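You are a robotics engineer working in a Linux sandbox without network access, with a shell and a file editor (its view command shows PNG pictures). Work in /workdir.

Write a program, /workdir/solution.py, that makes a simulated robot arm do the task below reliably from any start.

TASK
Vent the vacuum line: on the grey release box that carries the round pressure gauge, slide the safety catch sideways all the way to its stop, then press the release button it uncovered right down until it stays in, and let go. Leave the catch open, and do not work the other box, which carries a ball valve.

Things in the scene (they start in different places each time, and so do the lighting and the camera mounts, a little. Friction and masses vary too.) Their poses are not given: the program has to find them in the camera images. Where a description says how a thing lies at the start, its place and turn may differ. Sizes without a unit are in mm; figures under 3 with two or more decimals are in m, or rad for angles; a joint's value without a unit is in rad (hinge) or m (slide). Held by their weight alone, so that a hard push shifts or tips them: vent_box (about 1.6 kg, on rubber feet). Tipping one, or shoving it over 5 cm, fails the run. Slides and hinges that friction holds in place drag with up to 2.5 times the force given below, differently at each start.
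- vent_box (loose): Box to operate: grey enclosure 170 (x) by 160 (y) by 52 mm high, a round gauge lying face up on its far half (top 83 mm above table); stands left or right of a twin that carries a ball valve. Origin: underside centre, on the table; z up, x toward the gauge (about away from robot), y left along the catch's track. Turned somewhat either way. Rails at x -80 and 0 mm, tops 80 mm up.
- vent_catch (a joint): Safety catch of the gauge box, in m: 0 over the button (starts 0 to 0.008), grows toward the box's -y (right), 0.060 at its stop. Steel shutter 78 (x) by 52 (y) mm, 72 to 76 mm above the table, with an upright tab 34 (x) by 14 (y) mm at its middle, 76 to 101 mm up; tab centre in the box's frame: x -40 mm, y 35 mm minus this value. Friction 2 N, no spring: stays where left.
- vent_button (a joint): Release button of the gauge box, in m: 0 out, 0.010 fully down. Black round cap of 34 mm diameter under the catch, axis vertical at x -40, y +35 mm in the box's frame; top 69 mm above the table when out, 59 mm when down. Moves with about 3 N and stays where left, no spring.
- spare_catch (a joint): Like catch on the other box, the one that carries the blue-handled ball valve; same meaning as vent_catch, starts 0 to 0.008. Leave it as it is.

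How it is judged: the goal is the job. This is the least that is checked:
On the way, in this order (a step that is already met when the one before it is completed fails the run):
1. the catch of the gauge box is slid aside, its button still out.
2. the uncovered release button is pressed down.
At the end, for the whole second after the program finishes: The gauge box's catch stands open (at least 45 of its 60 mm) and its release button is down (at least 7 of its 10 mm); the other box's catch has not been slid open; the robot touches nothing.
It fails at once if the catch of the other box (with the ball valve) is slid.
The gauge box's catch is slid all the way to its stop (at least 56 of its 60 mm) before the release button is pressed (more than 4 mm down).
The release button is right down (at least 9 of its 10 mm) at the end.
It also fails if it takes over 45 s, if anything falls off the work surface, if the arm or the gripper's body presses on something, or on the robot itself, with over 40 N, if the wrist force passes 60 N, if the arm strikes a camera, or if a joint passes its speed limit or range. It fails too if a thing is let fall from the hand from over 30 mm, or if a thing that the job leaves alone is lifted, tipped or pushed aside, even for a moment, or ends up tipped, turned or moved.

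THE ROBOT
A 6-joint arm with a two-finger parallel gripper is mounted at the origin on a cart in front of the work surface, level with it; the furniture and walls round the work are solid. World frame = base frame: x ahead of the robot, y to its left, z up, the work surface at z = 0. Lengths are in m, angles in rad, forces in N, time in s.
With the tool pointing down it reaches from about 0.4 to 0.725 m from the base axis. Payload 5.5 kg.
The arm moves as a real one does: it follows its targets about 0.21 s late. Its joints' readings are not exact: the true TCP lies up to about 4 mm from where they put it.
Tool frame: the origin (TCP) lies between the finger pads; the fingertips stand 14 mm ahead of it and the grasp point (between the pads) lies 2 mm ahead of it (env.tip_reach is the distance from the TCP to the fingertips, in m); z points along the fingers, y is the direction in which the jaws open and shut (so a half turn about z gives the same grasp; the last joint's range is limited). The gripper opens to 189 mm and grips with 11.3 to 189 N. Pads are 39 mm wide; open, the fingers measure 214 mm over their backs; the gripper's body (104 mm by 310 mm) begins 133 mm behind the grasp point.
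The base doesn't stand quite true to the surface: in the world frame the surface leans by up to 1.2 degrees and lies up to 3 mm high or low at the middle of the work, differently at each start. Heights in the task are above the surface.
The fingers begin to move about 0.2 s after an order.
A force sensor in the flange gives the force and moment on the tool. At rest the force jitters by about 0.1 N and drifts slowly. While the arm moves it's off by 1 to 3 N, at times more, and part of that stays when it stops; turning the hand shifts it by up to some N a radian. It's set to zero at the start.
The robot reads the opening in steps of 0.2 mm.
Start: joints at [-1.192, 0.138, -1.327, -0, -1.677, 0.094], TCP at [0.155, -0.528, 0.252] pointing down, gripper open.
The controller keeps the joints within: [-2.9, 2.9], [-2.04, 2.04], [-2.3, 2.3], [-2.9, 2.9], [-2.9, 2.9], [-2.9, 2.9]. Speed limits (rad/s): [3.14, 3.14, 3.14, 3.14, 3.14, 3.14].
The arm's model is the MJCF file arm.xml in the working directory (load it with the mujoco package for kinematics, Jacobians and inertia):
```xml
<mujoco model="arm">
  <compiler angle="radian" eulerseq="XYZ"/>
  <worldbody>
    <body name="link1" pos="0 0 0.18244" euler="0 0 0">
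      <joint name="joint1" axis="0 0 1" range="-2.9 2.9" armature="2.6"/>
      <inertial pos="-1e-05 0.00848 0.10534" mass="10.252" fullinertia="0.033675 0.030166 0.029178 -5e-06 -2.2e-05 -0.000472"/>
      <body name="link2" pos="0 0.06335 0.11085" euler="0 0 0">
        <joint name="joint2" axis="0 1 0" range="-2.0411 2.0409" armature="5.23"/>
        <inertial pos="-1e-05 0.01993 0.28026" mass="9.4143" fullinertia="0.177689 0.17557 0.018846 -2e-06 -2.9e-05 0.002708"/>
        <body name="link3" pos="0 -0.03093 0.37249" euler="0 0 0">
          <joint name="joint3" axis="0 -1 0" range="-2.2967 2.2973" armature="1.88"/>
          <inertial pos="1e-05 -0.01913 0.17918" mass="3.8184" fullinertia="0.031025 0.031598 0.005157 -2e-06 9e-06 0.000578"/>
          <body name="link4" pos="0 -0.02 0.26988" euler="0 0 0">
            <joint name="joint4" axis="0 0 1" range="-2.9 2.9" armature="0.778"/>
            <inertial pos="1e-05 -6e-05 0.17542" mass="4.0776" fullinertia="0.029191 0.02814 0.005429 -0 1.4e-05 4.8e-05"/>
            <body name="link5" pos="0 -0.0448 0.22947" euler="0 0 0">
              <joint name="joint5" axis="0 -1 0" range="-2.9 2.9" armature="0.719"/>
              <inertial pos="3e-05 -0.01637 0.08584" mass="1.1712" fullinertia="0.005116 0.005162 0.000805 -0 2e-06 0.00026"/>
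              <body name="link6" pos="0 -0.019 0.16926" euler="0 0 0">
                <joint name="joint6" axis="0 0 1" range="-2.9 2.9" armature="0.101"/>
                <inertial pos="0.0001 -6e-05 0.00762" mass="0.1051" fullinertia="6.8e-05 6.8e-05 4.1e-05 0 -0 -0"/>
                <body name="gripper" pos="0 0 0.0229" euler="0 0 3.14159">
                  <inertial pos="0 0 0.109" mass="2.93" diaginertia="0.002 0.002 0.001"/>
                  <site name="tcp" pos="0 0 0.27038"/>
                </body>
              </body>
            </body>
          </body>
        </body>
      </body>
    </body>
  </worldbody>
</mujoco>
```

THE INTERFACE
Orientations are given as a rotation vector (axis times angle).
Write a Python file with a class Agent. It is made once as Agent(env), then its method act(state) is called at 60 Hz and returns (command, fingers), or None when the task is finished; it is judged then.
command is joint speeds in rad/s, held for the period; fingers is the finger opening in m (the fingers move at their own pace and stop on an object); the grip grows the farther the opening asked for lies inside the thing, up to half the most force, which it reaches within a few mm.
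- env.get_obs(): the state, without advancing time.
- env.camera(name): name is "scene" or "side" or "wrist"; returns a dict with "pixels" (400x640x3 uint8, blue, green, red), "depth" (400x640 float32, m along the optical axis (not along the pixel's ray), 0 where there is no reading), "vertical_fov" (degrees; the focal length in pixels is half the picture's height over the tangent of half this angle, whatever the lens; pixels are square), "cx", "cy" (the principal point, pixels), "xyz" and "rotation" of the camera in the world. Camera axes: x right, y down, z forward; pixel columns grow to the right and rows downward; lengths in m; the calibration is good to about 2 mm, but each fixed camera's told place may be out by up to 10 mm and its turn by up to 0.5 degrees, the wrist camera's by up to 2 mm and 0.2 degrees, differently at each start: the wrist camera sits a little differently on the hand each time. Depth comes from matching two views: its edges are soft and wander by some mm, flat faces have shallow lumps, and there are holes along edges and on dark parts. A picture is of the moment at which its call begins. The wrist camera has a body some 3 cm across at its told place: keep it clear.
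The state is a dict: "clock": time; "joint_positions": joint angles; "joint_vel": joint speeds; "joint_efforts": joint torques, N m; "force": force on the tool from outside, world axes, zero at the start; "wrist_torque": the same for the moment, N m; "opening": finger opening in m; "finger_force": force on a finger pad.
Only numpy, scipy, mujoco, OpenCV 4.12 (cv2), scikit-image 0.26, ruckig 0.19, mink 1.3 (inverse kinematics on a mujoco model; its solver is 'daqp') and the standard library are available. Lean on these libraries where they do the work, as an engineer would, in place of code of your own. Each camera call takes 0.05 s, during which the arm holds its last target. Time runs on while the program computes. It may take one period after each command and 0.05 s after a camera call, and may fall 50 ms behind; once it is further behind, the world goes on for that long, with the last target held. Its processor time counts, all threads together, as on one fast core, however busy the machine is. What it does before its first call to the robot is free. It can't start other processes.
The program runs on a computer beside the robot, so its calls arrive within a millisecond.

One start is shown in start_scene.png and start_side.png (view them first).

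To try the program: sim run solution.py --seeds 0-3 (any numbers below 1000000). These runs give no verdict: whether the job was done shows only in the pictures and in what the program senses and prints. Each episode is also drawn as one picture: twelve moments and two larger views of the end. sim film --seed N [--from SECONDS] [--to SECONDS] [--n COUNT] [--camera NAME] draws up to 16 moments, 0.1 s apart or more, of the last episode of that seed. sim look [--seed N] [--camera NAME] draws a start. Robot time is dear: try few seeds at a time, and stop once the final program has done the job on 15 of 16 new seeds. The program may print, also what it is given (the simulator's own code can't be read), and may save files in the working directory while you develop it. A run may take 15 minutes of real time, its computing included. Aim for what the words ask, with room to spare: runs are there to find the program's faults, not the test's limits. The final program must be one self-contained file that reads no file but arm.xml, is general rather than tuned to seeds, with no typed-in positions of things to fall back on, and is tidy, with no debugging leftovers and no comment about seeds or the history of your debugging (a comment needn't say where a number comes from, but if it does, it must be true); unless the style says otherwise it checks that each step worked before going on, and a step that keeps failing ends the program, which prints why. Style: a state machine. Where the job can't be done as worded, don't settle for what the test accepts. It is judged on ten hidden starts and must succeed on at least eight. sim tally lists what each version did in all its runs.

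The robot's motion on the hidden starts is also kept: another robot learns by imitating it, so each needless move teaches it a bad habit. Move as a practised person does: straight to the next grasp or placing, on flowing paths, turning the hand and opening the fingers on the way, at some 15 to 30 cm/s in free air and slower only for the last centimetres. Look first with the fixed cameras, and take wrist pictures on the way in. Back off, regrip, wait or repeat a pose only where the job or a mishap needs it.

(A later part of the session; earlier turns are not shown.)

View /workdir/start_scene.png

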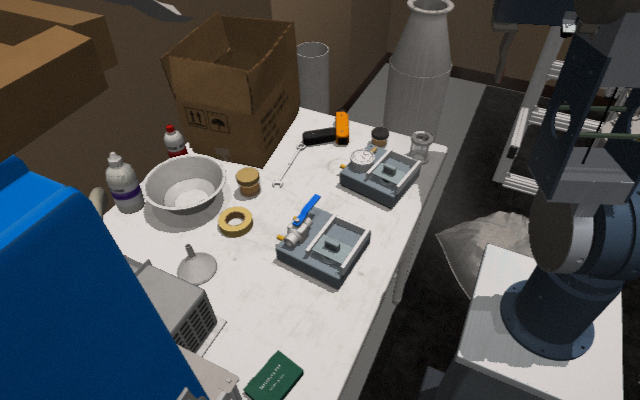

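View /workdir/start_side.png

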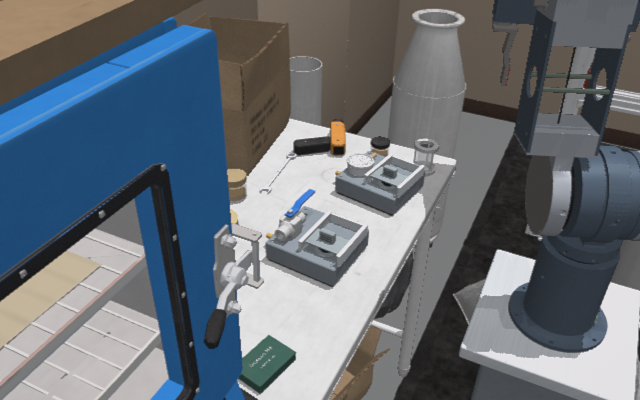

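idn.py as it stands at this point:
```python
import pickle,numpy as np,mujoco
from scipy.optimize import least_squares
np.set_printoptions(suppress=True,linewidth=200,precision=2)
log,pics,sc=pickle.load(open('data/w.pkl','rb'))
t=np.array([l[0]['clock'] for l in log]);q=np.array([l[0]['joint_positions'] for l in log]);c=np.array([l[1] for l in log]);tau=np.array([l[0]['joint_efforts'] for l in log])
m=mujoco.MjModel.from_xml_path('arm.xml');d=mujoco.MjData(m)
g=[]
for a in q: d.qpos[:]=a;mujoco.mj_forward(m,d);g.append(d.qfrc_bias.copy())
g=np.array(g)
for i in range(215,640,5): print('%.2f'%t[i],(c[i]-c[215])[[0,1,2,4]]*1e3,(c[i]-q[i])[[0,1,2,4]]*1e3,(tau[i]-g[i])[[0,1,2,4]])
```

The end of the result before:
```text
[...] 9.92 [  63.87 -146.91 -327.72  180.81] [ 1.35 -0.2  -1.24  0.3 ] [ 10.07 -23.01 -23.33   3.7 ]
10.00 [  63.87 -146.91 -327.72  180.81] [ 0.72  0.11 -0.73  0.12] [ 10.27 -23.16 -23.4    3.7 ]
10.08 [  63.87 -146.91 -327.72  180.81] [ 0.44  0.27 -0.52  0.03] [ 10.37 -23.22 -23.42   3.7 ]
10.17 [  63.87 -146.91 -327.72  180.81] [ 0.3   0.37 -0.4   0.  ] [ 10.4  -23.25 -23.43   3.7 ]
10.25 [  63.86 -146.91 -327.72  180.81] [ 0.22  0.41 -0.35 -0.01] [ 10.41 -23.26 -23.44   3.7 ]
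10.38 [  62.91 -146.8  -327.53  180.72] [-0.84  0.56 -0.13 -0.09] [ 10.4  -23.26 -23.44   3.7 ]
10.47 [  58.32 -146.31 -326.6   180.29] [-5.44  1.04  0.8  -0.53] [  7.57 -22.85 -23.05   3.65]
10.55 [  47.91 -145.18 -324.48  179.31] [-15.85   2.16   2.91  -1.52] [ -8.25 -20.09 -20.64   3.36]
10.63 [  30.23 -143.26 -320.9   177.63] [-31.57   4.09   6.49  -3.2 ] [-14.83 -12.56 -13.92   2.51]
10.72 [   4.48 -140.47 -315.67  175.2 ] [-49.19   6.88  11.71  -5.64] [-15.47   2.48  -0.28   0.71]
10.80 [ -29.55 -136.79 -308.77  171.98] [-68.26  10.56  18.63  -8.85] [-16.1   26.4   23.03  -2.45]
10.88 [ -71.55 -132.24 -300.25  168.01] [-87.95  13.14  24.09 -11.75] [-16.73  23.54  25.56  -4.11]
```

```bash
cd /workdir; cat > idn.py <<'E'
import pickle,numpy as np,mujoco
from scipy.optimize import least_squares
from scipy.signal import lfilter
np.set_printoptions(suppress=True,linewidth=200,precision=2)
log,pics,sc=pickle.load(open('data/w.pkl','rb'))
t=np.array([l[0]['clock'] for l in log]);q=np.array([l[0]['joint_positions'] for l in log]);c=np.array([l[1] for l in log]);tau=np.array([l[0]['joint_efforts'] for l in log])
m=mujoco.MjModel.from_xml_path('arm.xml');d=mujoco.MjData(m)
g=[]
for a in q: d.qpos[:]=a;mujoco.mj_forward(m,d);g.append(d.qfrc_bias.copy())
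g=np.array(g);T=np.arange(0,t[-1],.001)
def filt(p,j):
    u=np.interp(T-p[0],t+1/60,c[:,j]);a=np.exp(-.001/p[1]);return np.interp(t,T,lfilter([1-a],[1,-a],u-u[0])+u[0])
k=(t>3.8)&(t<4.9)
for j in (2,4):
    r=least_squares(lambda p:(filt(p,j)-q[:,j]-p[2])[k],[.1,.11,0],diff_step=1e-2);print(r.x*1e3,np.std(r.fun)*1e3)
E=np.array([filt(r.x,j)-q[:,j] for j in range(6)]).T
for i in list(range(0,190,6))+list(range(590,740,2)): print('%.2f'%t[i],(q[i]-q[i-1])[[0,1,2,4]]*6e4,E[i,[0,1,2,4]]*1e3,(tau[i]-g[i])[[0,1,2,4]])
E
python idn.py
```

```text
[ 87.93 116.18  -0.12] 0.06337340078344425
[ 84.65 119.9   -0.19] 0.07407541852194123
0.00 [-58684.68   7133.27  13770.02  -6735.47] [ 0. -0. -0.  0.] [ -0.42 -14.43   5.02   0.21]
0.15 [-0.08  0.7  -0.35 -0.88] [ 0.01 -0.01  0.    0.01] [ -0.28 -16.89   5.86   0.21]
0.25 [-1.02  0.11  0.07 -0.2 ] [ 0.21 -0.01 -0.   -0.  ] [  4.19 -18.79   6.28   0.22]
0.35 [20.31 -0.19 -0.59 -0.7 ] [ 1.36 -0.08 -0.06  0.02] [ 12.76 -21.7    6.15   0.26]
0.45 [77.54  2.06 -0.71  0.76] [ 1.58 -0.29 -0.31  0.05] [ 13.56 -26.72   4.85   0.33]
0.55 [148.94  -8.37  -0.25  -0.47] [ 1.23 -0.02 -0.76  0.13] [ 14.49 -23.17   1.64   0.49]
0.65 [233.75 -10.07   0.2    1.03] [ 0.74  0.23 -1.57  0.23] [ 15.36 -23.32  -4.3    0.76]
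0.75 [330.47 -13.3   -0.28   0.66] [ 0.25  0.36 -2.73  0.38] [ 15.84 -23.48 -12.45   1.12]
0.85 [430.5  -14.75  -0.69   0.3 ] [ 0.15  0.36 -4.31  0.62] [ 16.58 -23.79 -20.6    1.47]
0.95 [537.24 -20.04 -16.44  -1.12] [ 0.23  0.39 -5.94  0.89] [ 16.94 -22.85 -24.09   1.88]
1.05 [642.13 -21.99 -25.97   0.18] [ 0.35  0.36 -6.02  1.24] [ 17.19 -24.25 -23.63   2.4 ]
1.15 [740.39 -26.64 -31.67   0.38] [ 0.47  0.31 -6.02  1.64] [ 17.17 -24.51 -23.7    2.98]
1.25 [830.29 -29.66 -34.4    0.68] [ 0.55  0.26 -6.06  2.09] [ 16.99 -24.78 -23.77   3.63]
1.35 [908.44 -30.71 -37.     1.25] [ 0.59  0.22 -6.08  2.57] [ 16.65 -24.98 -23.78   4.03]
1.45 [973.87 -34.26 -40.42   7.1 ] [ 0.59  0.21 -6.08  2.11] [ 16.16 -25.28 -23.9    3.39]
1.55 [1020.28  -36.2   -42.21    7.2 ] [ 0.58  0.19 -6.09  2.07] [ 15.58 -25.44 -23.92   3.36]
1.65 [1051.71  -37.46  -42.7     4.98] [ 0.5   0.19 -6.12  2.05] [ 14.93 -25.56 -23.97   3.31]
1.75 [1062.66  -38.92  -42.81    6.66] [ 0.44  0.21 -6.13  2.03] [ 14.24 -25.6  -23.97   3.28]
1.85 [1055.74  -38.21  -43.53    5.93] [ 0.33  0.2  -6.13  2.03] [ 13.49 -25.57 -23.97   3.27]
1.95 [1027.72  -36.88  -43.68    4.55] [ 0.23  0.22 -6.11  2.06] [ 12.71 -25.48 -23.95   3.27]
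2.05 [985.94 -35.55 -40.1    5.74] [ 0.07  0.23 -6.12  2.07] [ 11.91 -25.32 -23.91   3.29]
2.15 [926.39 -32.74 -39.29   4.7 ] [-0.09  0.27 -6.1   2.1 ] [ 11.1  -25.1  -23.87   3.33]
2.25 [850.69 -29.33 -34.73   4.7 ] [-0.25  0.31 -6.09  2.15] [ 10.33 -24.86 -23.82   3.38]
2.35 [762.46 -28.12 -31.07   4.78] [-0.44  0.36 -6.08  2.19] [  9.6  -24.61 -23.75   3.43]
2.45 [664.44 -23.92 -27.37   3.18] [-0.6   0.41 -6.06  2.26] [  8.95 -24.36 -23.69   3.49]
2.55 [562.26 -20.25 -24.28   3.04] [-0.81  0.43 -6.03  2.3 ] [  8.41 -24.14 -23.62   3.54]
2.65 [453.72 -16.23 -18.13   3.34] [-0.97  0.47 -6.04  2.34] [  7.99 -23.96 -23.57   3.58]
2.75 [347.3  -12.44 -14.79   1.24] [-1.11  0.5  -6.01  2.38] [  7.74 -23.85 -23.52   3.62]
2.85 [244.96 -10.07 -22.28   9.26] [-1.19  0.56 -5.61  2.14] [  7.57 -23.13 -24.19   3.68]
2.95 [156.01  -4.2  -25.16   6.83] [-1.03  0.51 -3.88  1.39] [  7.86 -23.88 -23.46   3.67]
3.05 [ 84.72  -2.66 -15.43   3.49] [-0.73  0.48 -2.42  0.88] [  8.4  -24.   -23.32   3.69]
3.15 [38.22 -2.83 -8.02  4.  ] [-0.45  0.47 -1.48  0.54] [  9.2  -24.03 -23.33   3.7 ]
10.08 [ 2.99 -0.09 -1.05  1.64] [ 0.01  0.48 -0.21 -0.07] [ 10.37 -23.22 -23.42   3.7 ]
10.12 [ 2.19 -1.13 -0.88 -0.1 ] [ 0.05  0.47 -0.22 -0.05] [ 10.39 -23.23 -23.43   3.69]
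10.15 [ 0.7  -2.94 -0.63  0.71] [ 0.1   0.49 -0.24 -0.05] [ 10.4  -23.24 -23.43   3.7 ]
10.18 [-0.02 -0.18 -0.17 -0.54] [ 0.11  0.46 -0.26 -0.03] [ 10.4  -23.25 -23.44   3.7 ]
10.22 [ 1.66 -1.63 -1.29  0.33] [ 0.1   0.46 -0.26 -0.03] [ 10.41 -23.25 -23.44   3.71]
10.25 [ 0.23 -0.33 -0.14  1.27] [ 0.12  0.46 -0.28 -0.04] [ 10.41 -23.26 -23.44   3.7 ]
10.33 [-0.25 -1.83  0.35  0.92] [ 0.12  0.47 -0.31 -0.03] [ 10.41 -23.26 -23.44   3.69]
10.37 [ 1.73 -1.94 -0.35  0.47] [ 0.08  0.47 -0.29 -0.02] [ 10.41 -23.26 -23.44   3.7 ]
10.40 [0.73 1.33 0.16 1.57] [ 0.07  0.45 -0.3  -0.03] [ 10.35 -23.25 -23.43   3.69]
10.43 [-0.5   1.69 -0.38 -0.56] [ 0.08  0.44 -0.31 -0.01] [  9.65 -23.18 -23.33   3.68]
10.47 [1.   0.23 0.4  0.04] [ 0.    0.46 -0.3  -0.02] [  7.57 -22.85 -23.05   3.65]
10.50 [-0.54 -0.48  0.39  0.27] [-0.21  0.48 -0.25 -0.04] [  3.47 -22.16 -22.45   3.58]
10.53 [ 0.78  0.15 -0.26  0.33] [-0.68  0.53 -0.16 -0.09] [ -3.47 -20.94 -21.38   3.46]
10.57 [-0.67  0.19 -0.89 -0.28] [-1.52  0.61  0.03 -0.16] [-13.06 -19.05 -19.72   3.25]
10.60 [-22.17   0.46   1.2   -0.11] [-2.36  0.76  0.28 -0.29] [-14.54 -16.32 -17.29   2.94]
10.63 [-49.92  -0.8    1.41   0.86] [-2.86  0.98  0.67 -0.49] [-14.83 -12.56 -13.92   2.51]
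10.67 [-80.77  -0.41  -0.68   0.72] [-3.09  1.28  1.24 -0.74] [-15.08  -7.6   -9.44   1.93]
10.70 [-112.71   -0.61    0.72    1.25] [-3.11  1.66  1.94 -1.07] [-15.34  -1.26  -3.69   1.17]
10.73 [-145.66    0.38   -1.7    -0.4 ] [-2.99  2.13  2.86 -1.49] [-15.59   6.64   3.52   0.2 ]
10.77 [-179.25    0.01    0.15    0.67] [-2.78  2.73  3.96 -2.01] [-15.85  16.28  12.38  -1.  ]
10.80 [-214.13    0.3     1.23    0.68] [-2.51  3.44  5.29 -2.64] [-16.1   26.4   23.03  -2.45]
10.83 [-250.27   19.15   20.38    1.53] [-2.19  3.84  6.46 -3.36] [-16.49  23.96  27.06  -4.18]
10.87 [-285.51   29.97   54.1   -22.55] [-1.9   3.86  6.73 -3.7 ] [-16.64  23.52  25.93  -4.25]
10.90 [-323.05   39.84   75.09  -39.56] [-1.56  3.7   6.4  -3.43] [-16.41  22.97  24.33  -3.84]
10.93 [-356.71   40.16   79.97  -37.13] [-1.32  3.61  6.11 -3.23] [-16.66  23.32  24.09  -3.84]
10.97 [-390.79   44.     82.38  -37.05] [-1.23  3.54  5.97 -3.2 ] [-16.91  23.39  24.24  -3.94]
11.00 [-426.51   47.17   88.21  -39.71] [-1.15  3.5   5.88 -3.22] [-17.1   23.4   24.37  -3.98]
11.03 [-460.24   50.44   93.21  -41.92] [-1.12  3.48  5.86 -3.25] [-17.22  23.41  24.45  -4.  ]
11.07 [-495.83   54.96  101.8   -46.36] [-1.16  3.47  5.85 -3.25] [-17.3   23.4   24.51  -4.01]
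11.10 [-530.07   57.56  105.6   -49.13] [-1.15  3.47  5.88 -3.29] [-17.33  23.42  24.54  -4.03]
11.13 [-561.32   62.32  114.1   -52.81] [-1.18  3.45  5.86 -3.3 ] [-17.32  23.4   24.56  -4.04]
11.17 [-592.89   64.61  120.33  -54.02] [-1.25  3.45  5.88 -3.33] [-17.27  23.39  24.56  -4.05]
11.20 [-622.23   66.19  125.58  -57.74] [-1.25  3.48  5.88 -3.34] [-17.18  23.37  24.55  -4.07]
11.23 [-648.35   70.23  131.17  -61.02] [-1.27  3.44  5.89 -3.36] [-17.06  23.36  24.54  -4.08]
11.27 [-672.55   72.48  135.67  -63.26] [-1.33  3.46  5.92 -3.36] [-16.91  23.33  24.53  -4.1 ]
11.30 [-693.51   75.4   140.43  -64.8 ] [-1.35  3.45  5.91 -3.38] [-16.71  23.3   24.51  -4.1 ]
11.33 [-713.4    76.45  144.01  -67.17] [-1.31  3.46  5.9  -3.4 ] [-16.49  23.27  24.49  -4.11]
11.37 [-728.01   78.28  147.88  -68.3 ] [-1.37  3.45  5.93 -3.42] [-16.24  23.23  24.46  -4.12]
11.40 [-739.01   81.13  150.19  -68.7 ] [-1.36  3.43  5.92 -3.45] [-15.97  23.2   24.43  -4.12]
11.43 [-749.07   81.24  152.97  -71.02] [-1.31  3.44  5.92 -3.43] [-15.68  23.16  24.41  -4.13]
11.47 [-755.25   82.62  153.98  -70.85] [-1.34  3.45  5.92 -3.46] [-15.34  23.13  24.37  -4.11]
11.50 [-758.28   81.49  152.88  -70.92] [-1.29  3.45  5.94 -3.45] [-14.99  23.09  24.33  -4.11]
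11.53 [-758.4    83.61  152.99  -70.83] [-1.22  3.42  5.93 -3.45] [-14.63  23.07  24.29  -4.09]
11.57 [-752.39   80.96  154.01  -71.7 ] [-1.26  3.45  5.92 -3.44] [-14.26  23.04  24.26  -4.08]
11.60 [-747.24   80.44  151.64  -70.12] [-1.16  3.43  5.92 -3.46] [-13.87  23.02  24.22  -4.06]
11.63 [-736.76   78.66  149.12  -69.98] [-1.08  3.43  5.92 -3.43] [-13.46  22.99  24.17  -4.04]
11.67 [-722.65   78.43  147.22  -69.29] [-1.07  3.42  5.92 -3.42] [-13.07  22.98  24.13  -4.01]
11.70 [-705.47   76.39  141.88  -66.9 ] [-0.98  3.41  5.92 -3.42] [-12.67  22.95  24.08  -3.99]
11.73 [-685.27   74.08  138.81  -64.8 ] [-0.9  3.4  5.9 -3.4] [-12.29  22.96  24.04  -3.97]
11.77 [-663.49   71.94  133.22  -63.66] [-0.85  3.41  5.91 -3.39] [-11.91  22.95  23.99  -3.94]
11.80 [-638.38   69.13  128.74  -60.21] [-0.75  3.41  5.89 -3.39] [-11.53  22.93  23.94  -3.91]
11.83 [-612.37   65.69  124.44  -58.69] [-0.63  3.4   5.88 -3.36] [-11.16  22.93  23.89  -3.88]
11.87 [-581.73   63.27  117.32  -56.12] [-0.61  3.39  5.88 -3.33] [-10.81  22.93  23.85  -3.85]
11.90 [-550.73   59.92  112.41  -52.61] [-0.49  3.38  5.85 -3.32] [-10.48  22.93  23.8   -3.82]
11.93 [-516.6    54.76  104.09  -49.38] [-0.39  3.4   5.84 -3.29] [-10.16  22.94  23.74  -3.79]
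11.97 [-480.36   51.3    98.28  -45.02] [-0.34  3.39  5.85 -3.29] [-9.87 22.94 23.69 -3.76]
12.00 [-445.2    46.72   90.6   -41.52] [-0.21  3.39  5.82 -3.26] [-9.6  22.95 23.65 -3.74]
12.03 [-406.78   44.     83.56  -38.6 ] [-0.12  3.38  5.8  -3.24] [-9.37 22.96 23.61 -3.71]
12.07 [-370.63   39.94   75.03  -36.46] [-0.04  3.37  5.8  -3.21] [-9.17 22.98 23.56 -3.69]
12.10 [-332.86   35.99   66.24  -31.92] [ 0.06  3.36  5.78 -3.2 ] [-9.03 22.99 23.52 -3.67]
12.13 [-294.64   32.8    59.89  -29.42] [ 0.14  3.36  5.74 -3.16] [-8.92 23.54 24.18 -3.78]
12.17 [-258.47   32.02   62.39  -32.99] [ 0.21  3.24  5.47 -2.93] [-8.86 23.31 24.17 -3.7 ]
12.20 [-223.17   29.7    63.43  -32.67] [ 0.29  3.03  4.94 -2.56] [-8.84 23.25 23.86 -3.61]
12.23 [-186.11   28.59   56.9   -28.44] [ 0.33  2.74  4.32 -2.2 ] [-8.89 23.25 23.6  -3.58]
12.27 [-155.28   26.14   51.14  -25.3 ] [ 0.37  2.46  3.67 -1.86] [-9.01 23.25 23.45 -3.59]
12.30 [-124.51   22.7    44.27  -19.52] [ 0.4   2.19  3.06 -1.6 ] [-9.21 23.25 23.37 -3.6 ]
12.33 [-99.2   19.57  37.2  -16.77] [ 0.42  1.92  2.5  -1.34] [-9.47 23.27 23.34 -3.6 ]
12.37 [-75.37  15.61  28.69 -12.91] [ 0.41  1.67  2.04 -1.16] [-9.81 23.31 23.36 -3.61]
12.40 [-58.32  13.53  23.42 -11.52] [ 0.41  1.46  1.62 -0.96] [-10.17  23.35  23.38  -3.62]
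12.43 [-41.51   9.12  16.82  -8.11] [ 0.36  1.29  1.28 -0.83] [-10.51  23.39  23.42  -3.62]
12.47 [-29.88   6.34  15.28  -6.27] [ 0.3   1.15  0.97 -0.71] [-10.8   23.45  23.45  -3.62]
12.50 [-21.23   4.41  11.78  -5.99] [ 0.22  1.03  0.75 -0.6 ] [-11.06  23.48  23.47  -3.63]
12.53 [-15.1    3.64  10.07  -4.36] [ 0.14  0.89  0.53 -0.52] [-11.24  23.51  23.5   -3.63]
12.57 [-13.15   4.49   8.09  -4.4 ] [ 0.08  0.79  0.38 -0.43] [-11.39  23.55  23.51  -3.63]
12.60 [-8.31  4.09  6.25 -2.29] [-0.    0.73  0.25 -0.38] [-11.5   23.57  23.52  -3.63]
```

```bash
cd /workdir; cat >> idn.py <<'E'
print('----')
v=np.array([l[0]['joint_vel'] for l in log])
for a,b in ((0.35,2.7),(10.45,12.05)):
  k=(t>a)&(t<b)
  for j in range(6):
    best=None
    for dl in np.arange(.05,.13,.004):
        e=np.interp(t-dl,t+1/60,c[:,j])-q[:,j]
        A=np.c_[e,-v[:,j],np.ones(len(t))][k];w=np.linalg.lstsq(A,(tau-g)[k,j],rcond=None)[0];s=np.std(A@w-(tau-g)[k,j])
        if best is None or s<best[0]: best=(round(s,2),round(dl,3),w)
    print(a,j,best,'range',(tau-g)[k,j].min().round(1),(tau-g)[k,j].max().round(1))
for i in range(590,690,4): print(t[i].round(2),v[i,3].round(3),E[i,3]*1e3,(tau-g)[i,3])
E
python idn.py | sed -n '/----/,$p'
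```

```text
----
0.35 0 (np.float64(0.34), np.float64(0.05), array([741.84, 111.2 ,  11.  ])) range 7.9 17.2
0.35 1 (np.float64(0.37), np.float64(0.122), array([1978.47,  102.05,  -23.64])) range -26.7 -22.3
0.35 2 (np.float64(0.68), np.float64(0.114), array([4816.05,  394.77,    6.87])) range -27.1 6.0
0.35 3 (np.float64(0.06), np.float64(0.126), array([2195.52,   -1.1 ,   -0.32])) range -0.6 -0.1
0.35 4 (np.float64(0.09), np.float64(0.122), array([1294.7 ,   49.09,    0.34])) range 0.3 4.2
0.35 5 (np.float64(0.03), np.float64(0.126), array([-15.7 ,  -1.66,   0.65])) range 0.4 0.8
10.45 0 (np.float64(3.05), np.float64(0.05), array([845.06, 116.28,  -5.08])) range -17.3 7.6
10.45 1 (np.float64(3.84), np.float64(0.098), array([10510.75,   899.38,   -27.21])) range -22.9 26.6
10.45 2 (np.float64(4.07), np.float64(0.098), array([5096.55,  419.03,  -21.01])) range -23.0 27.1
10.45 3 (np.float64(0.46), np.float64(0.05), array([4572.76,  -44.78,   -0.21])) range 1.6 3.4
10.45 4 (np.float64(0.72), np.float64(0.106), array([1487.09,  103.81,    3.45])) range -4.4 3.7
10.45 5 (np.float64(0.2), np.float64(0.094), array([-64.88,  -7.95,  -0.46])) range -1.0 0.5
10.08 0.002 0.7451278045245197 -0.02536729564716733
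10.15 -0.002 0.7245587164205557 0.2655241125226735
10.22 -0.001 0.7333743429717764 0.5517421554318642
10.33 -0.0 0.7353730081851892 1.0497307001871758
10.4 -0.0 0.7280016793377481 1.3392953234270422
10.47 -0.002 0.7320462745269141 1.6376195905502007
10.53 -0.001 0.7304209234548906 1.9147126014488878
10.6 0.003 0.7085576075021597 2.2007642978590516
10.67 -0.0 0.7116857543296351 2.4804358178969026
10.73 -0.0 0.7126613157009398 2.753672674878697
10.8 0.001 0.7305021719373217 3.028098192403225
10.87 0.002 0.7123601025340156 3.303147037374191
10.93 -0.0 0.7243102223777187 3.3710889373744957
11.0 -0.0 0.7129496940272134 3.3676964363513284
11.07 0.001 0.7101165970974719 3.364946985203259
11.13 0.0 0.7130168975761633 3.3689204673768574
11.2 -0.0 0.7173710843537022 3.3626458057881954
11.27 -0.0 0.721633694434137 3.3569647592047014
11.33 -0.002 0.7214695124115154 3.3550279320139618
11.4 0.0 0.721443850410893 3.3503577220882197
11.47 -0.001 0.7326682534357024 3.355562356104795
11.53 -0.001 0.7484046449862853 3.3532127594249297
11.6 0.001 0.7550152346155242 3.35798560873663
11.67 -0.002 0.7495196535799211 3.3593644024570257
11.73 -0.001 0.7424842180649602 3.3551924590955804
```

```bash
cd /workdir; sed -i "s/st\['opening'\],st\['force'\]))/st['opening'],st['force'],st['joint_positions'],st['joint_efforts'],st['joint_vel']))/" wrap.txt
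cat > exp.txt <<'E'

class Agent(Agent):
    extra=np.zeros(6)
    def act(s,st):
        r=super().act(st)
        if r is None: return r
        v=r[0]+s.extra; l=list(s.log[-1]); l[6]=v; s.log[-1]=tuple(l); return v,r[1]
    def slide(s):
        for _ in range(40): yield
        for j,a in ((2,.014),(1,-.006),(4,.008),(4,-.008),(0,.004),(0,-.004),(3,.005),(3,-.005)):
            for sg in (1,-1):
                s.extra=np.eye(6)[j]*a*sg/.8
                for _ in range(48): yield
                s.extra=np.zeros(6)
                for _ in range(24): yield
        return State.GIVE_UP
E
cat solution.py wrap.txt exp.txt > dev.py; sim run dev.py --seeds 1 | tee out.txt
cat > jl.py <<'E'
import pickle,sys,numpy as np,mujoco
np.set_printoptions(suppress=True,linewidth=220,precision=1,floatmode='fixed')
m=mujoco.MjModel.from_xml_path('arm.xml');d=mujoco.MjData(m)
log,shots,_=pickle.load(open(sys.argv[1],'rb'));log=log[:-1]
c=log[0][9]+np.cumsum([l[6] for l in log],0)/60
i0=[l[1] for l in log].index('SLIDE')
for i in range(max(0,i0+int(sys.argv[2])),min(len(log),i0+int(sys.argv[3])),int(sys.argv[4])):
    l=log[i];d.qpos[:]=l[9];mujoco.mj_forward(m,d)
    print('%.2f'%l[0],'c',(c[i]-log[i0][9])[:5]*1e3,'q',(l[9]-log[i0][9])[:5]*1e3,'tau',(l[10]-d.qfrc_bias)[:5],'F',l[4])
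E
python jl.py $(grep -o 'data/r.*pkl' out.txt) -96 1200 12
```

```text
seed 1: ran (26.05 s, 0.17 s of it while the program computed)
  peaks (forces smoothed over 0.04 s; joint_speed as a share of its limit): {'wrist_N': 34.01, 'joint_speed': 0.18}
  printed:
    0.00 APPROACH box [ 494.9 -235.    -8.8    8.4   12.2  349.1] c=0.0 m=0.00 tip [-423.  -156.5  243. ] F [0. 0. 0.]
    2.02 LAND box [ 484.  -231.4   -2.     7.4   23.5  400.8] c=0.0 m=0.94 tip [-82.   -4.6 194.4] F [ 6.   7.2 -0.2]
    3.78 SLIDE box [ 484.5 -233.1   -1.7    7.1   23.6  388.1] c=0.3 m=0.94 tip [-39.5  60.2  76.4] F [0.6 2.6 5.8]
    23.65 GIVE_UP box [ 484.5 -233.1   -1.7    7.1   23.6  388.1] c=0.3 m=0.94 tip [-39.8  56.7  76. ] F [11.   3.3 26.9]
    24.75 DONE box [ 484.5 -233.1   -1.7    7.1   23.6  388.1] c=0.3 m=0.94 tip [-40.3  59.6 158.1] F [0.3 0.4 1.3]
    data/r3746367126.pkl
seed 1 drawn, picture: /workdir/pics/film_15_1.png
1 run
2.13 c [ -36.3   -5.4  214.3    9.3 -212.5] q [-108.7    8.6  241.5   10.0 -221.5] tau [  7.6 -21.1 -23.4   0.5   3.9] F [ 7.3 10.5 -0.6]
2.33 c [  -0.1  -27.0  169.3    2.5 -195.4] q [ -44.6   -6.0  217.4   10.0 -213.8] tau [  9.9 -22.9 -26.3  -3.4   4.0] F [7.2 8.8 1.1]
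2.53 c [   2.2  -29.0  107.8    0.3 -137.7] q [  -8.0  -24.1  172.9    5.8 -193.0] tau [  8.9 -17.4 -27.2  -6.6   5.0] F [ 5.8 10.9  2.0]
2.78 c [  1.5 -20.0  51.8   0.2 -72.8] q [   0.8  -28.3   99.7    1.3 -126.2] tau [ 10.8  10.8 -23.1  -6.5   4.1] F [-0.3 -0.5 -0.6]
2.98 c [ -0.5  -4.5  13.7   0.1 -19.1] q [  1.2 -22.5  55.1   0.4 -74.5] tau [  6.7  26.1 -24.7  -6.4   4.5] F [-0.5 -0.0  0.2]
3.18 c [-0.6 -1.1  4.0  0.1 -6.0] q [  1.2  -8.3  20.1   0.2 -27.8] tau [ -0.8  21.1 -21.5  -6.6   3.7] F [ 0.3  0.1 -0.3]
3.38 c [-0.7 -0.2  1.6  0.1 -2.7] q [ 1.2 -2.7  6.7  0.0 -9.4] tau [ -7.1  22.9 -22.5  -6.5   3.9] F [-0.9 -0.0  0.9]
3.58 c [-0.7  0.7 -0.8  0.1  0.6] q [ 1.1 -1.0  2.6 -0.0 -3.5] tau [-11.2  23.7 -22.9  -6.4   3.9] F [0.2 0.3 0.8]
3.78 c [-0.7  1.6 -3.0  0.1  3.6] q [0.0 0.0 0.0 0.0 0.0] tau [-12.2  26.7 -25.7  -6.5   4.8] F [0.6 2.6 5.8]
3.98 c [-0.7  1.6 -3.0  0.1  3.6] q [-0.4 -0.0 -0.5 -0.1  1.2] tau [-10.8  32.0 -30.6  -6.5   6.4] F [-3.4  4.3 23.6]
4.18 c [-0.7  1.6 -3.0  0.1  3.6] q [-0.4 -0.0 -0.7 -0.8  1.9] tau [-11.3  32.7 -31.3  -5.2   6.2] F [-3.2  4.5 24.8]
4.38 c [-0.7  1.6 -3.0  0.1  3.6] q [-0.4 -0.0 -0.7 -0.8  2.0] tau [-11.3  32.8 -31.4  -5.2   6.2] F [-3.3  4.6 25.4]
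4.58 c [-0.7  1.6 -0.4  0.1  3.6] q [-0.4 -0.0 -0.7 -0.9  2.0] tau [-11.3  32.8 -29.0  -5.2   6.2] F [-3.3  4.7 25.4]
4.78 c [-0.7  1.6  3.1  0.1  3.6] q [-0.4 -0.0 -0.7 -0.8  2.0] tau [-11.3  32.8 -16.4  -5.2   6.2] F [-3.2  4.8 25.2]
4.98 c [-0.7  1.6  6.6  0.1  3.6] q [-0.4 -0.0 -0.7 -0.9  2.0] tau [-11.3  32.8  -1.2  -5.2   6.2] F [-3.6  4.4 25.3]
5.18 c [-0.7  1.6 10.1  0.1  3.6] q [-0.4 -0.0 -0.7 -0.9  2.0] tau [-11.3  32.8  14.3  -5.2   6.2] F [-3.4  4.6 25.4]
5.38 c [-0.7  1.6 11.0  0.1  3.6] q [-0.6  0.3  0.0 -0.9  1.9] tau [-8.8 27.8 22.4 -5.2  6.2] F [-9.7  4.6 15.3]
5.58 c [-0.7  1.6 11.0  0.1  3.6] q [-0.9  0.7  0.5 -0.9  1.9] tau [-8.6 26.5 24.4 -5.2  6.2] F [-10.5   4.5  12.3]
5.78 c [-0.7  1.6  8.4  0.1  3.6] q [-1.0  0.8  0.6 -0.9  1.9] tau [-8.6 26.5 22.3 -5.2  6.2] F [-10.6   4.5  11.7]
5.98 c [-0.7  1.6  4.9  0.1  3.6] q [-1.0  0.7  0.6 -0.9  1.8] tau [-8.7 26.5  9.8 -5.2  6.2] F [-10.7   4.6  11.8]
6.18 c [-0.7  1.6  1.4  0.1  3.6] q [-1.0  0.7  0.6 -0.9  1.9] tau [-8.7 26.5 -5.3 -5.2  6.2] F [-10.7   4.4  11.8]
6.38 c [-0.7  1.6 -2.1  0.1  3.6] q [-1.0  0.7  0.6 -0.9  1.9] tau [ -8.7  26.5 -20.9  -5.2   6.2] F [-10.7   4.4  11.6]
6.58 c [-0.7  1.6 -3.0  0.1  3.6] q [-1.0  0.7  0.1 -1.1  2.1] tau [ -8.7  26.5 -30.5  -4.8   5.9] F [-3.4  2.7 21.9]
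6.78 c [-0.7  1.6 -3.0  0.1  3.6] q [-1.0  0.7 -0.1 -1.1  2.3] tau [ -8.7  26.5 -33.2  -4.8   5.8] F [-3.1  3.2 28.6]
6.98 c [-0.7  0.5 -3.0  0.1  3.6] q [-1.0  0.7 -0.2 -1.1  2.4] tau [ -8.7  24.1 -33.5  -4.8   5.7] F [-2.9  3.3 29.4]
7.18 c [-0.7 -1.0 -3.0  0.1  3.6] q [-1.0  0.7 -0.2 -1.1  2.3] tau [ -8.7  13.0 -33.6  -4.8   5.7] F [-3.0  3.1 29.7]
7.38 c [-0.7 -2.5 -3.0  0.1  3.6] q [-1.0  0.7 -0.2 -1.1  2.4] tau [ -8.7   0.3 -33.6  -4.9   5.7] F [-3.0  3.3 29.7]
7.58 c [-0.7 -4.0 -3.0  0.1  3.6] q [-1.0  0.7 -0.2 -1.1  2.4] tau [ -8.7 -11.5 -33.6  -4.8   5.7] F [-3.1  3.2 29.6]
7.78 c [-0.7 -4.4 -3.0  0.1  3.6] q [-1.0 -0.3 -0.8 -1.1  2.7] tau [ -8.7 -12.4 -30.2  -4.8   5.2] F [-2.7  1.3 21.2]
7.98 c [-0.7 -4.4 -3.0  0.1  3.6] q [-1.0 -0.6 -1.1 -1.1  2.9] tau [ -8.7 -13.4 -29.7  -4.8   5.0] F [-2.3  0.8 19.0]
8.18 c [-0.7 -3.3 -3.0  0.1  3.6] q [-1.0 -0.7 -1.1 -1.1  2.9] tau [ -8.7 -11.3 -29.6  -4.8   5.0] F [-2.2  0.8 18.9]
8.38 c [-0.7 -1.8 -3.0  0.1  3.6] q [-1.0 -0.7 -1.1 -1.1  3.0] tau [ -8.7  -0.3 -29.6  -4.8   5.0] F [-2.4  0.8 19.0]
8.58 c [-0.7 -0.3 -3.0  0.1  3.6] q [-1.0 -0.7 -1.1 -1.1  2.9] tau [ -8.7  12.5 -29.6  -4.8   5.0] F [-2.4  0.9 19.0]
8.78 c [-0.7  1.2 -3.0  0.1  3.6] q [-1.0 -0.7 -1.1 -1.1  3.0] tau [ -8.7  25.5 -29.6  -4.8   5.0] F [-2.3  0.7 19.0]
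8.98 c [-0.7  1.6 -3.0  0.1  3.6] q [-1.0 -0.5 -1.1 -1.1  2.9] tau [ -8.7  31.8 -29.6  -4.8   5.0] F [-2.2  0.9 20.5]
9.18 c [-0.7  1.6 -3.0  0.1  3.6] q [-1.0 -0.3 -1.0 -1.1  3.0] tau [ -8.7  34.7 -29.6  -4.8   5.0] F [-1.4  0.9 27.2]
9.38 c [-0.7  1.6 -3.0  0.1  5.1] q [-1.0 -0.3 -1.1 -1.1  3.0] tau [ -8.7  34.9 -29.6  -4.8   5.3] F [-1.4  0.9 27.8]
9.58 c [-0.7  1.6 -3.0  0.1  7.1] q [-1.0 -0.3 -1.1 -1.1  3.2] tau [ -8.7  35.0 -29.6  -4.8   6.9] F [-4.5  3.8 29.1]
9.78 c [-0.7  1.6 -3.0  0.1  9.1] q [-1.0 -0.3 -1.1 -1.8  3.9] tau [ -8.7  35.0 -29.6  -3.4   8.1] F [-8.1  3.7 28.3]
9.98 c [-0.7  1.6 -3.0  0.1 11.1] q [-1.0 -0.3 -1.1 -2.5  4.7] tau [ -8.7  35.0 -29.6  -2.5   9.9] F [-12.9   4.2  25.7]
10.18 c [-0.7  1.6 -3.0  0.1 11.6] q [-1.0 -0.3 -1.2 -3.1  5.5] tau [ -8.7  35.0 -27.4  -1.6  11.2] F [-16.1   3.8  25.3]
10.38 c [-0.7  1.6 -3.0  0.1 11.6] q [-1.0 -0.3 -1.5 -3.4  6.0] tau [ -8.7  35.0 -28.1  -1.2  11.3] F [-16.9   3.9  30.5]
10.58 c [-0.7  1.6 -3.0  0.1 10.1] q [-1.0 -0.3 -1.5 -3.4  6.1] tau [ -8.7  35.0 -28.1  -1.1  11.1] F [-16.8   3.9  30.7]
10.78 c [-0.7  1.6 -3.0  0.1  8.1] q [-1.0 -0.3 -1.5 -3.4  6.0] tau [ -8.7  35.0 -28.1  -1.1   9.0] F [-16.7   4.0  30.6]
10.98 c [-0.7  1.6 -3.0  0.1  6.1] q [-1.0 -0.3 -1.5 -3.4  6.1] tau [ -8.7  35.0 -28.1  -1.1   6.3] F [-16.9   4.0  30.7]
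11.18 c [-0.7  1.6 -3.0  0.1  4.1] q [-1.0 -0.3 -1.5 -3.4  6.0] tau [ -8.7  35.0 -28.1  -1.1   3.5] F [-16.8   3.8  30.6]
11.38 c [-0.7  1.6 -3.0  0.1  3.6] q [-1.0 -0.3 -1.4 -3.5  5.9] tau [ -8.7  35.0 -28.1  -1.1   1.4] F [-14.2   0.8  29.3]
11.58 c [-0.7  1.6 -3.0  0.1  3.6] q [-1.0 -0.3 -1.4 -3.5  5.9] tau [ -8.7  35.0 -28.1  -1.1   0.8] F [-13.1  -0.6  28.8]
11.78 c [-0.7  1.6 -3.0  0.1  2.1] q [-1.0 -0.3 -1.5 -3.5  5.9] tau [ -8.7  35.0 -28.1  -1.1   0.4] F [-12.8  -1.1  28.6]
11.98 c [-0.7  1.6 -3.0  0.1  0.1] q [-1.0 -0.3 -1.4 -3.4  5.7] tau [ -8.7  35.0 -28.1  -1.1  -1.3] F [-10.5  -4.0  27.4]
12.18 c [-0.7  1.6 -3.0  0.1 -1.9] q [-1.0 -0.3 -1.4 -3.4  5.3] tau [ -8.7  35.0 -28.1  -1.1  -3.3] F [-5.1 -4.0 26.6]
12.38 c [-0.7  1.6 -3.0  0.1 -3.9] q [-1.0 -0.3 -1.4 -3.3  4.9] tau [ -8.7  35.0 -28.1  -1.1  -5.4] F [ 0.5 -4.2 26.0]
12.58 c [-0.7  1.6 -3.0  0.1 -4.4] q [-1.0 -0.3 -1.4 -3.3  4.6] tau [ -8.7  35.0 -28.1  -1.1  -7.2] F [ 5.6 -4.1 25.5]
12.78 c [-0.7  1.6 -3.0  0.1 -4.4] q [-1.0 -0.3 -1.4 -3.3  4.4] tau [ -8.7  35.0 -28.1  -1.1  -7.8] F [ 7.1 -4.0 25.3]
12.98 c [-0.7  1.6 -3.0  0.1 -2.9] q [-1.0 -0.3 -1.4 -3.2  4.4] tau [ -8.7  35.0 -28.1  -1.1  -7.6] F [ 7.5 -3.9 25.4]
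13.18 c [-0.7  1.6 -3.0  0.1 -0.9] q [-1.0 -0.3 -1.4 -3.2  4.4] tau [ -8.7  35.0 -28.1  -1.1  -5.5] F [ 7.4 -3.9 25.4]
13.38 c [-0.7  1.6 -3.0  0.1  1.1] q [-1.0 -0.3 -1.4 -3.3  4.4] tau [ -8.7  35.0 -28.1  -1.1  -2.9] F [ 7.7 -3.9 25.5]
13.58 c [-0.7  1.6 -3.0  0.1  3.1] q [-1.0 -0.3 -1.4 -3.2  4.4] tau [ -8.7  35.0 -28.1  -1.1  -0.1] F [ 7.4 -4.0 25.3]
13.78 c [-0.7  1.6 -3.0  0.1  3.6] q [-1.0 -0.3 -1.4 -3.2  4.6] tau [ -8.7  35.0 -28.1  -1.1   1.9] F [ 4.8 -0.6 26.8]
13.98 c [-0.7  1.6 -3.0  0.1  3.6] q [-1.0 -0.3 -1.4 -3.2  4.7] tau [ -8.7  35.0 -28.1  -1.1   2.6] F [ 3.7  0.7 27.3]
14.18 c [ 0.0  1.6 -3.0  0.1  3.6] q [-1.0 -0.3 -1.4 -3.2  4.7] tau [ -7.7  35.0 -28.1  -1.1   2.7] F [ 3.7  0.7 27.4]
14.38 c [ 1.0  1.6 -3.0  0.1  3.6] q [-0.9 -0.3 -1.4 -3.2  4.7] tau [ -3.5  35.0 -28.1  -1.1   2.7] F [ 3.5  0.9 27.3]
14.58 c [ 2.0  1.6 -3.0  0.1  3.6] q [-1.0 -0.3 -1.4 -3.2  4.7] tau [  1.0  35.0 -28.1  -1.1   2.7] F [ 3.3  1.0 27.4]
14.78 c [ 3.0  1.6 -3.0  0.1  3.6] q [-1.0 -0.3 -1.4 -3.2  4.7] tau [  5.6  35.0 -28.1  -1.1   2.7] F [ 3.6  0.8 27.5]
14.98 c [ 3.3  1.6 -3.0  0.1  3.6] q [-1.0 -0.3 -1.4 -3.2  4.7] tau [  9.2  35.0 -28.1  -1.1   2.7] F [ 3.6  1.0 27.3]
15.18 c [ 3.3  1.6 -3.0  0.1  3.6] q [-1.0 -0.3 -1.4 -3.2  4.7] tau [  9.6  35.0 -28.1  -1.1   2.7] F [ 3.4  0.9 27.2]
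15.38 c [ 2.5  1.6 -3.0  0.1  3.6] q [-1.0 -0.3 -1.4 -3.2  4.7] tau [  8.6  35.0 -28.1  -1.1   2.7] F [ 3.5  0.8 27.5]
15.58 c [ 1.5  1.6 -3.0  0.1  3.6] q [-1.0 -0.3 -1.4 -3.2  4.7] tau [  4.4  35.0 -28.1  -1.1   2.7] F [ 3.4  0.8 27.3]
15.78 c [ 0.5  1.6 -3.0  0.1  3.6] q [-1.0 -0.3 -1.4 -3.2  4.7] tau [ -0.1  35.0 -28.1  -1.1   2.7] F [ 3.4  1.0 27.3]
15.98 c [-0.5  1.6 -3.0  0.1  3.6] q [-0.9 -0.3 -1.4 -3.2  4.7] tau [ -4.7  35.0 -28.1  -1.1   2.7] F [ 3.5  1.0 27.3]
16.18 c [-0.7  1.6 -3.0  0.1  3.6] q [-1.0 -0.3 -1.4 -3.2  4.7] tau [ -8.2  35.0 -28.1  -1.1   2.7] F [ 3.7  1.0 27.4]
16.38 c [-0.7  1.6 -3.0  0.1  3.6] q [-1.0 -0.3 -1.4 -3.2  4.7] tau [ -8.6  35.0 -28.1  -1.1   2.7] F [ 3.4  0.9 27.3]
16.58 c [-1.5  1.6 -3.0  0.1  3.6] q [-1.0 -0.3 -1.4 -3.2  4.7] tau [ -9.7  35.0 -28.1  -1.1   2.7] F [ 3.3  1.1 27.3]
16.78 c [-2.5  1.6 -3.0  0.1  3.6] q [-1.0 -0.3 -1.4 -3.2  4.7] tau [-13.8  35.0 -28.1  -1.1   2.7] F [ 3.2  1.0 27.4]
16.98 c [-3.5  1.6 -3.0  0.1  3.6] q [-1.3 -0.3 -1.4 -3.1  4.7] tau [-15.4  35.0 -28.1  -1.1   2.7] F [ 7.2  3.5 27.8]
17.18 c [-4.5  1.6 -3.0  0.1  3.6] q [-2.1 -0.3 -1.4 -3.1  5.4] tau [-15.8  35.0 -28.1  -1.1   1.6] F [ 8.5  3.8 27.3]
17.38 c [-4.7  1.6 -3.0  0.1  3.6] q [-2.9 -0.3 -1.4 -3.1  6.0] tau [-16.5  35.0 -28.1  -1.1   0.9] F [10.8  3.8 26.5]
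17.58 c [-4.7  1.6 -3.0  0.1  3.6] q [-3.1 -0.3 -1.4 -3.1  6.2] tau [-16.7  35.0 -28.1  -1.1   0.7] F [11.4  3.7 26.7]
17.78 c [-4.0  1.6 -3.0  0.1  3.6] q [-3.1 -0.3 -1.4 -3.1  6.2] tau [-15.8  35.0 -28.1  -1.1   0.7] F [11.5  3.7 26.7]
17.98 c [-3.0  1.6 -3.0  0.1  3.6] q [-3.1 -0.3 -1.3 -3.1  6.2] tau [-11.7  35.0 -28.1  -1.1   0.7] F [11.5  3.9 26.7]
18.18 c [-2.0  1.6 -3.0  0.1  3.6] q [-3.1 -0.3 -1.4 -3.1  6.2] tau [ -7.1  35.0 -28.1  -1.1   0.7] F [11.3  3.8 26.7]
18.38 c [-1.0  1.6 -3.0  0.1  3.6] q [-3.1 -0.3 -1.4 -3.1  6.2] tau [ -2.6  35.0 -28.1  -1.1   0.7] F [11.5  3.9 26.8]
18.58 c [-0.7  1.6 -3.0  0.1  3.6] q [-3.1 -0.3 -1.4 -3.1  6.2] tau [  1.0  35.0 -28.1  -1.1   0.7] F [11.4  3.9 26.8]
18.78 c [-0.7  1.6 -3.0  0.1  3.6] q [-3.1 -0.3 -1.4 -3.1  6.2] tau [  1.4  35.0 -28.1  -1.1   0.7] F [11.4  3.9 26.7]
18.98 c [-0.7  1.6 -3.0  1.0  3.6] q [-3.1 -0.3 -1.4 -3.1  6.2] tau [  1.4  35.0 -28.1  -0.9   0.7] F [11.5  3.7 26.5]
19.18 c [-0.7  1.6 -3.0  2.2  3.6] q [-3.1 -0.3 -1.4 -3.1  6.2] tau [  1.4  35.0 -28.1   0.7   0.7] F [11.3  3.7 26.6]
19.38 c [-0.7  1.6 -3.0  3.5  3.6] q [-3.1 -0.3 -1.4 -3.1  6.2] tau [  1.5  35.0 -28.1   2.7   0.7] F [11.3  3.8 26.7]
19.58 c [-0.7  1.6 -3.0  4.7  3.6] q [-3.1 -0.3 -1.4 -3.1  6.2] tau [  1.4  35.0 -28.1   4.8   0.7] F [11.4  3.8 26.7]
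19.78 c [-0.7  1.6 -3.0  5.1  3.6] q [-3.1 -0.3 -1.4 -3.0  6.2] tau [  1.4  35.0 -28.1   6.3   0.7] F [ 9.3  0.9 26.6]
19.98 c [-0.7  1.6 -3.0  5.1  3.6] q [-3.2 -0.3 -1.3 -2.9  6.2] tau [  1.5  35.0 -28.1   6.2   0.7] F [ 9.1  0.4 26.8]
20.18 c [-0.7  1.6 -3.0  4.1  3.6] q [-3.2 -0.3 -1.3 -2.9  6.2] tau [  1.5  35.0 -28.1   6.4   0.7] F [ 7.6 -1.7 26.4]
20.38 c [-0.7  1.6 -3.0  2.9  3.6] q [-3.2 -0.3 -1.4 -2.8  6.2] tau [  1.4  35.0 -28.1   4.9   0.7] F [ 7.9 -1.9 26.7]
20.58 c [-0.7  1.6 -3.0  1.6  3.6] q [-3.2 -0.3 -1.4 -2.8  6.2] tau [  1.5  35.0 -28.1   2.9   0.7] F [ 7.6 -1.7 26.5]
20.78 c [-0.7  1.6 -3.0  0.4  3.6] q [-3.1 -0.3 -1.4 -2.9  6.2] tau [  1.5  35.0 -28.1   0.8   0.7] F [ 7.8 -1.9 26.7]
20.98 c [-0.7  1.6 -3.0  0.1  3.6] q [-3.2 -0.3 -1.3 -2.8  6.2] tau [  1.5  35.0 -28.1  -1.1   0.7] F [ 7.8 -1.8 26.7]
21.18 c [-0.7  1.6 -3.0  0.1  3.6] q [-3.2 -0.3 -1.3 -2.8  6.2] tau [  1.5  35.0 -28.1  -1.6   0.7] F [ 7.7 -1.8 26.6]
21.38 c [-0.7  1.6 -3.0 -0.9  3.6] q [-3.2 -0.3 -1.3 -2.8  6.2] tau [  1.4  35.0 -28.1  -2.0   0.7] F [ 7.9 -1.8 26.6]
21.58 c [-0.7  1.6 -3.0 -2.1  3.6] q [-3.2 -0.3 -1.4 -2.8  6.2] tau [  1.4  35.0 -28.1  -3.5   0.7] F [ 7.8 -1.7 26.7]
21.78 c [-0.7  1.6 -3.0 -3.4  3.6] q [-3.2 -0.3 -1.4 -2.9  6.2] tau [  1.4  35.0 -28.1  -5.6   0.7] F [ 7.7 -1.7 26.7]
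21.98 c [-0.7  1.6 -3.0 -4.6  3.6] q [-3.2 -0.3 -1.4 -2.9  6.2] tau [  1.4  35.0 -28.1  -7.6   0.7] F [ 7.9 -1.6 26.6]
22.18 c [-0.7  1.6 -3.0 -4.9  3.6] q [-3.2 -0.3 -1.4 -3.0  6.2] tau [  1.5  35.0 -28.1  -9.2   0.7] F [ 9.5  0.9 26.9]
22.38 c [-0.7  1.6 -3.0 -4.9  3.6] q [-3.1 -0.3 -1.4 -3.1  6.2] tau [  1.5  35.0 -28.1  -9.5   0.7] F [11.1  3.2 26.9]
22.58 c [-0.7  1.6 -3.0 -4.0  3.6] q [-3.1 -0.3 -1.4 -3.1  6.2] tau [  1.5  35.0 -28.1  -9.3   0.7] F [11.1  3.3 26.7]
22.78 c [-0.7  1.6 -3.0 -2.8  3.6] q [-3.1 -0.3 -1.3 -3.1  6.2] tau [  1.5  35.0 -28.1  -7.8   0.7] F [11.1  3.4 26.9]
22.98 c [-0.7  1.6 -3.0 -1.5  3.6] q [-3.1 -0.3 -1.4 -3.1  6.2] tau [  1.4  35.0 -28.1  -5.8   0.7] F [11.2  3.4 26.8]
23.18 c [-0.7  1.6 -3.0 -0.3  3.6] q [-3.1 -0.3 -1.4 -3.1  6.2] tau [  1.4  35.0 -28.1  -3.7   0.7] F [11.0  3.3 27.0]
23.38 c [-0.7  1.6 -3.0  0.1  3.6] q [-3.2 -0.3 -1.3 -3.1  6.2] tau [  1.4  35.0 -28.1  -1.8   0.7] F [11.3  3.3 26.9]
23.58 c [-0.7  1.6 -3.0  0.1  3.6] q [-3.1 -0.3 -1.4 -3.1  6.2] tau [  1.5  35.0 -28.1  -1.3   0.7] F [11.2  3.5 26.9]
```

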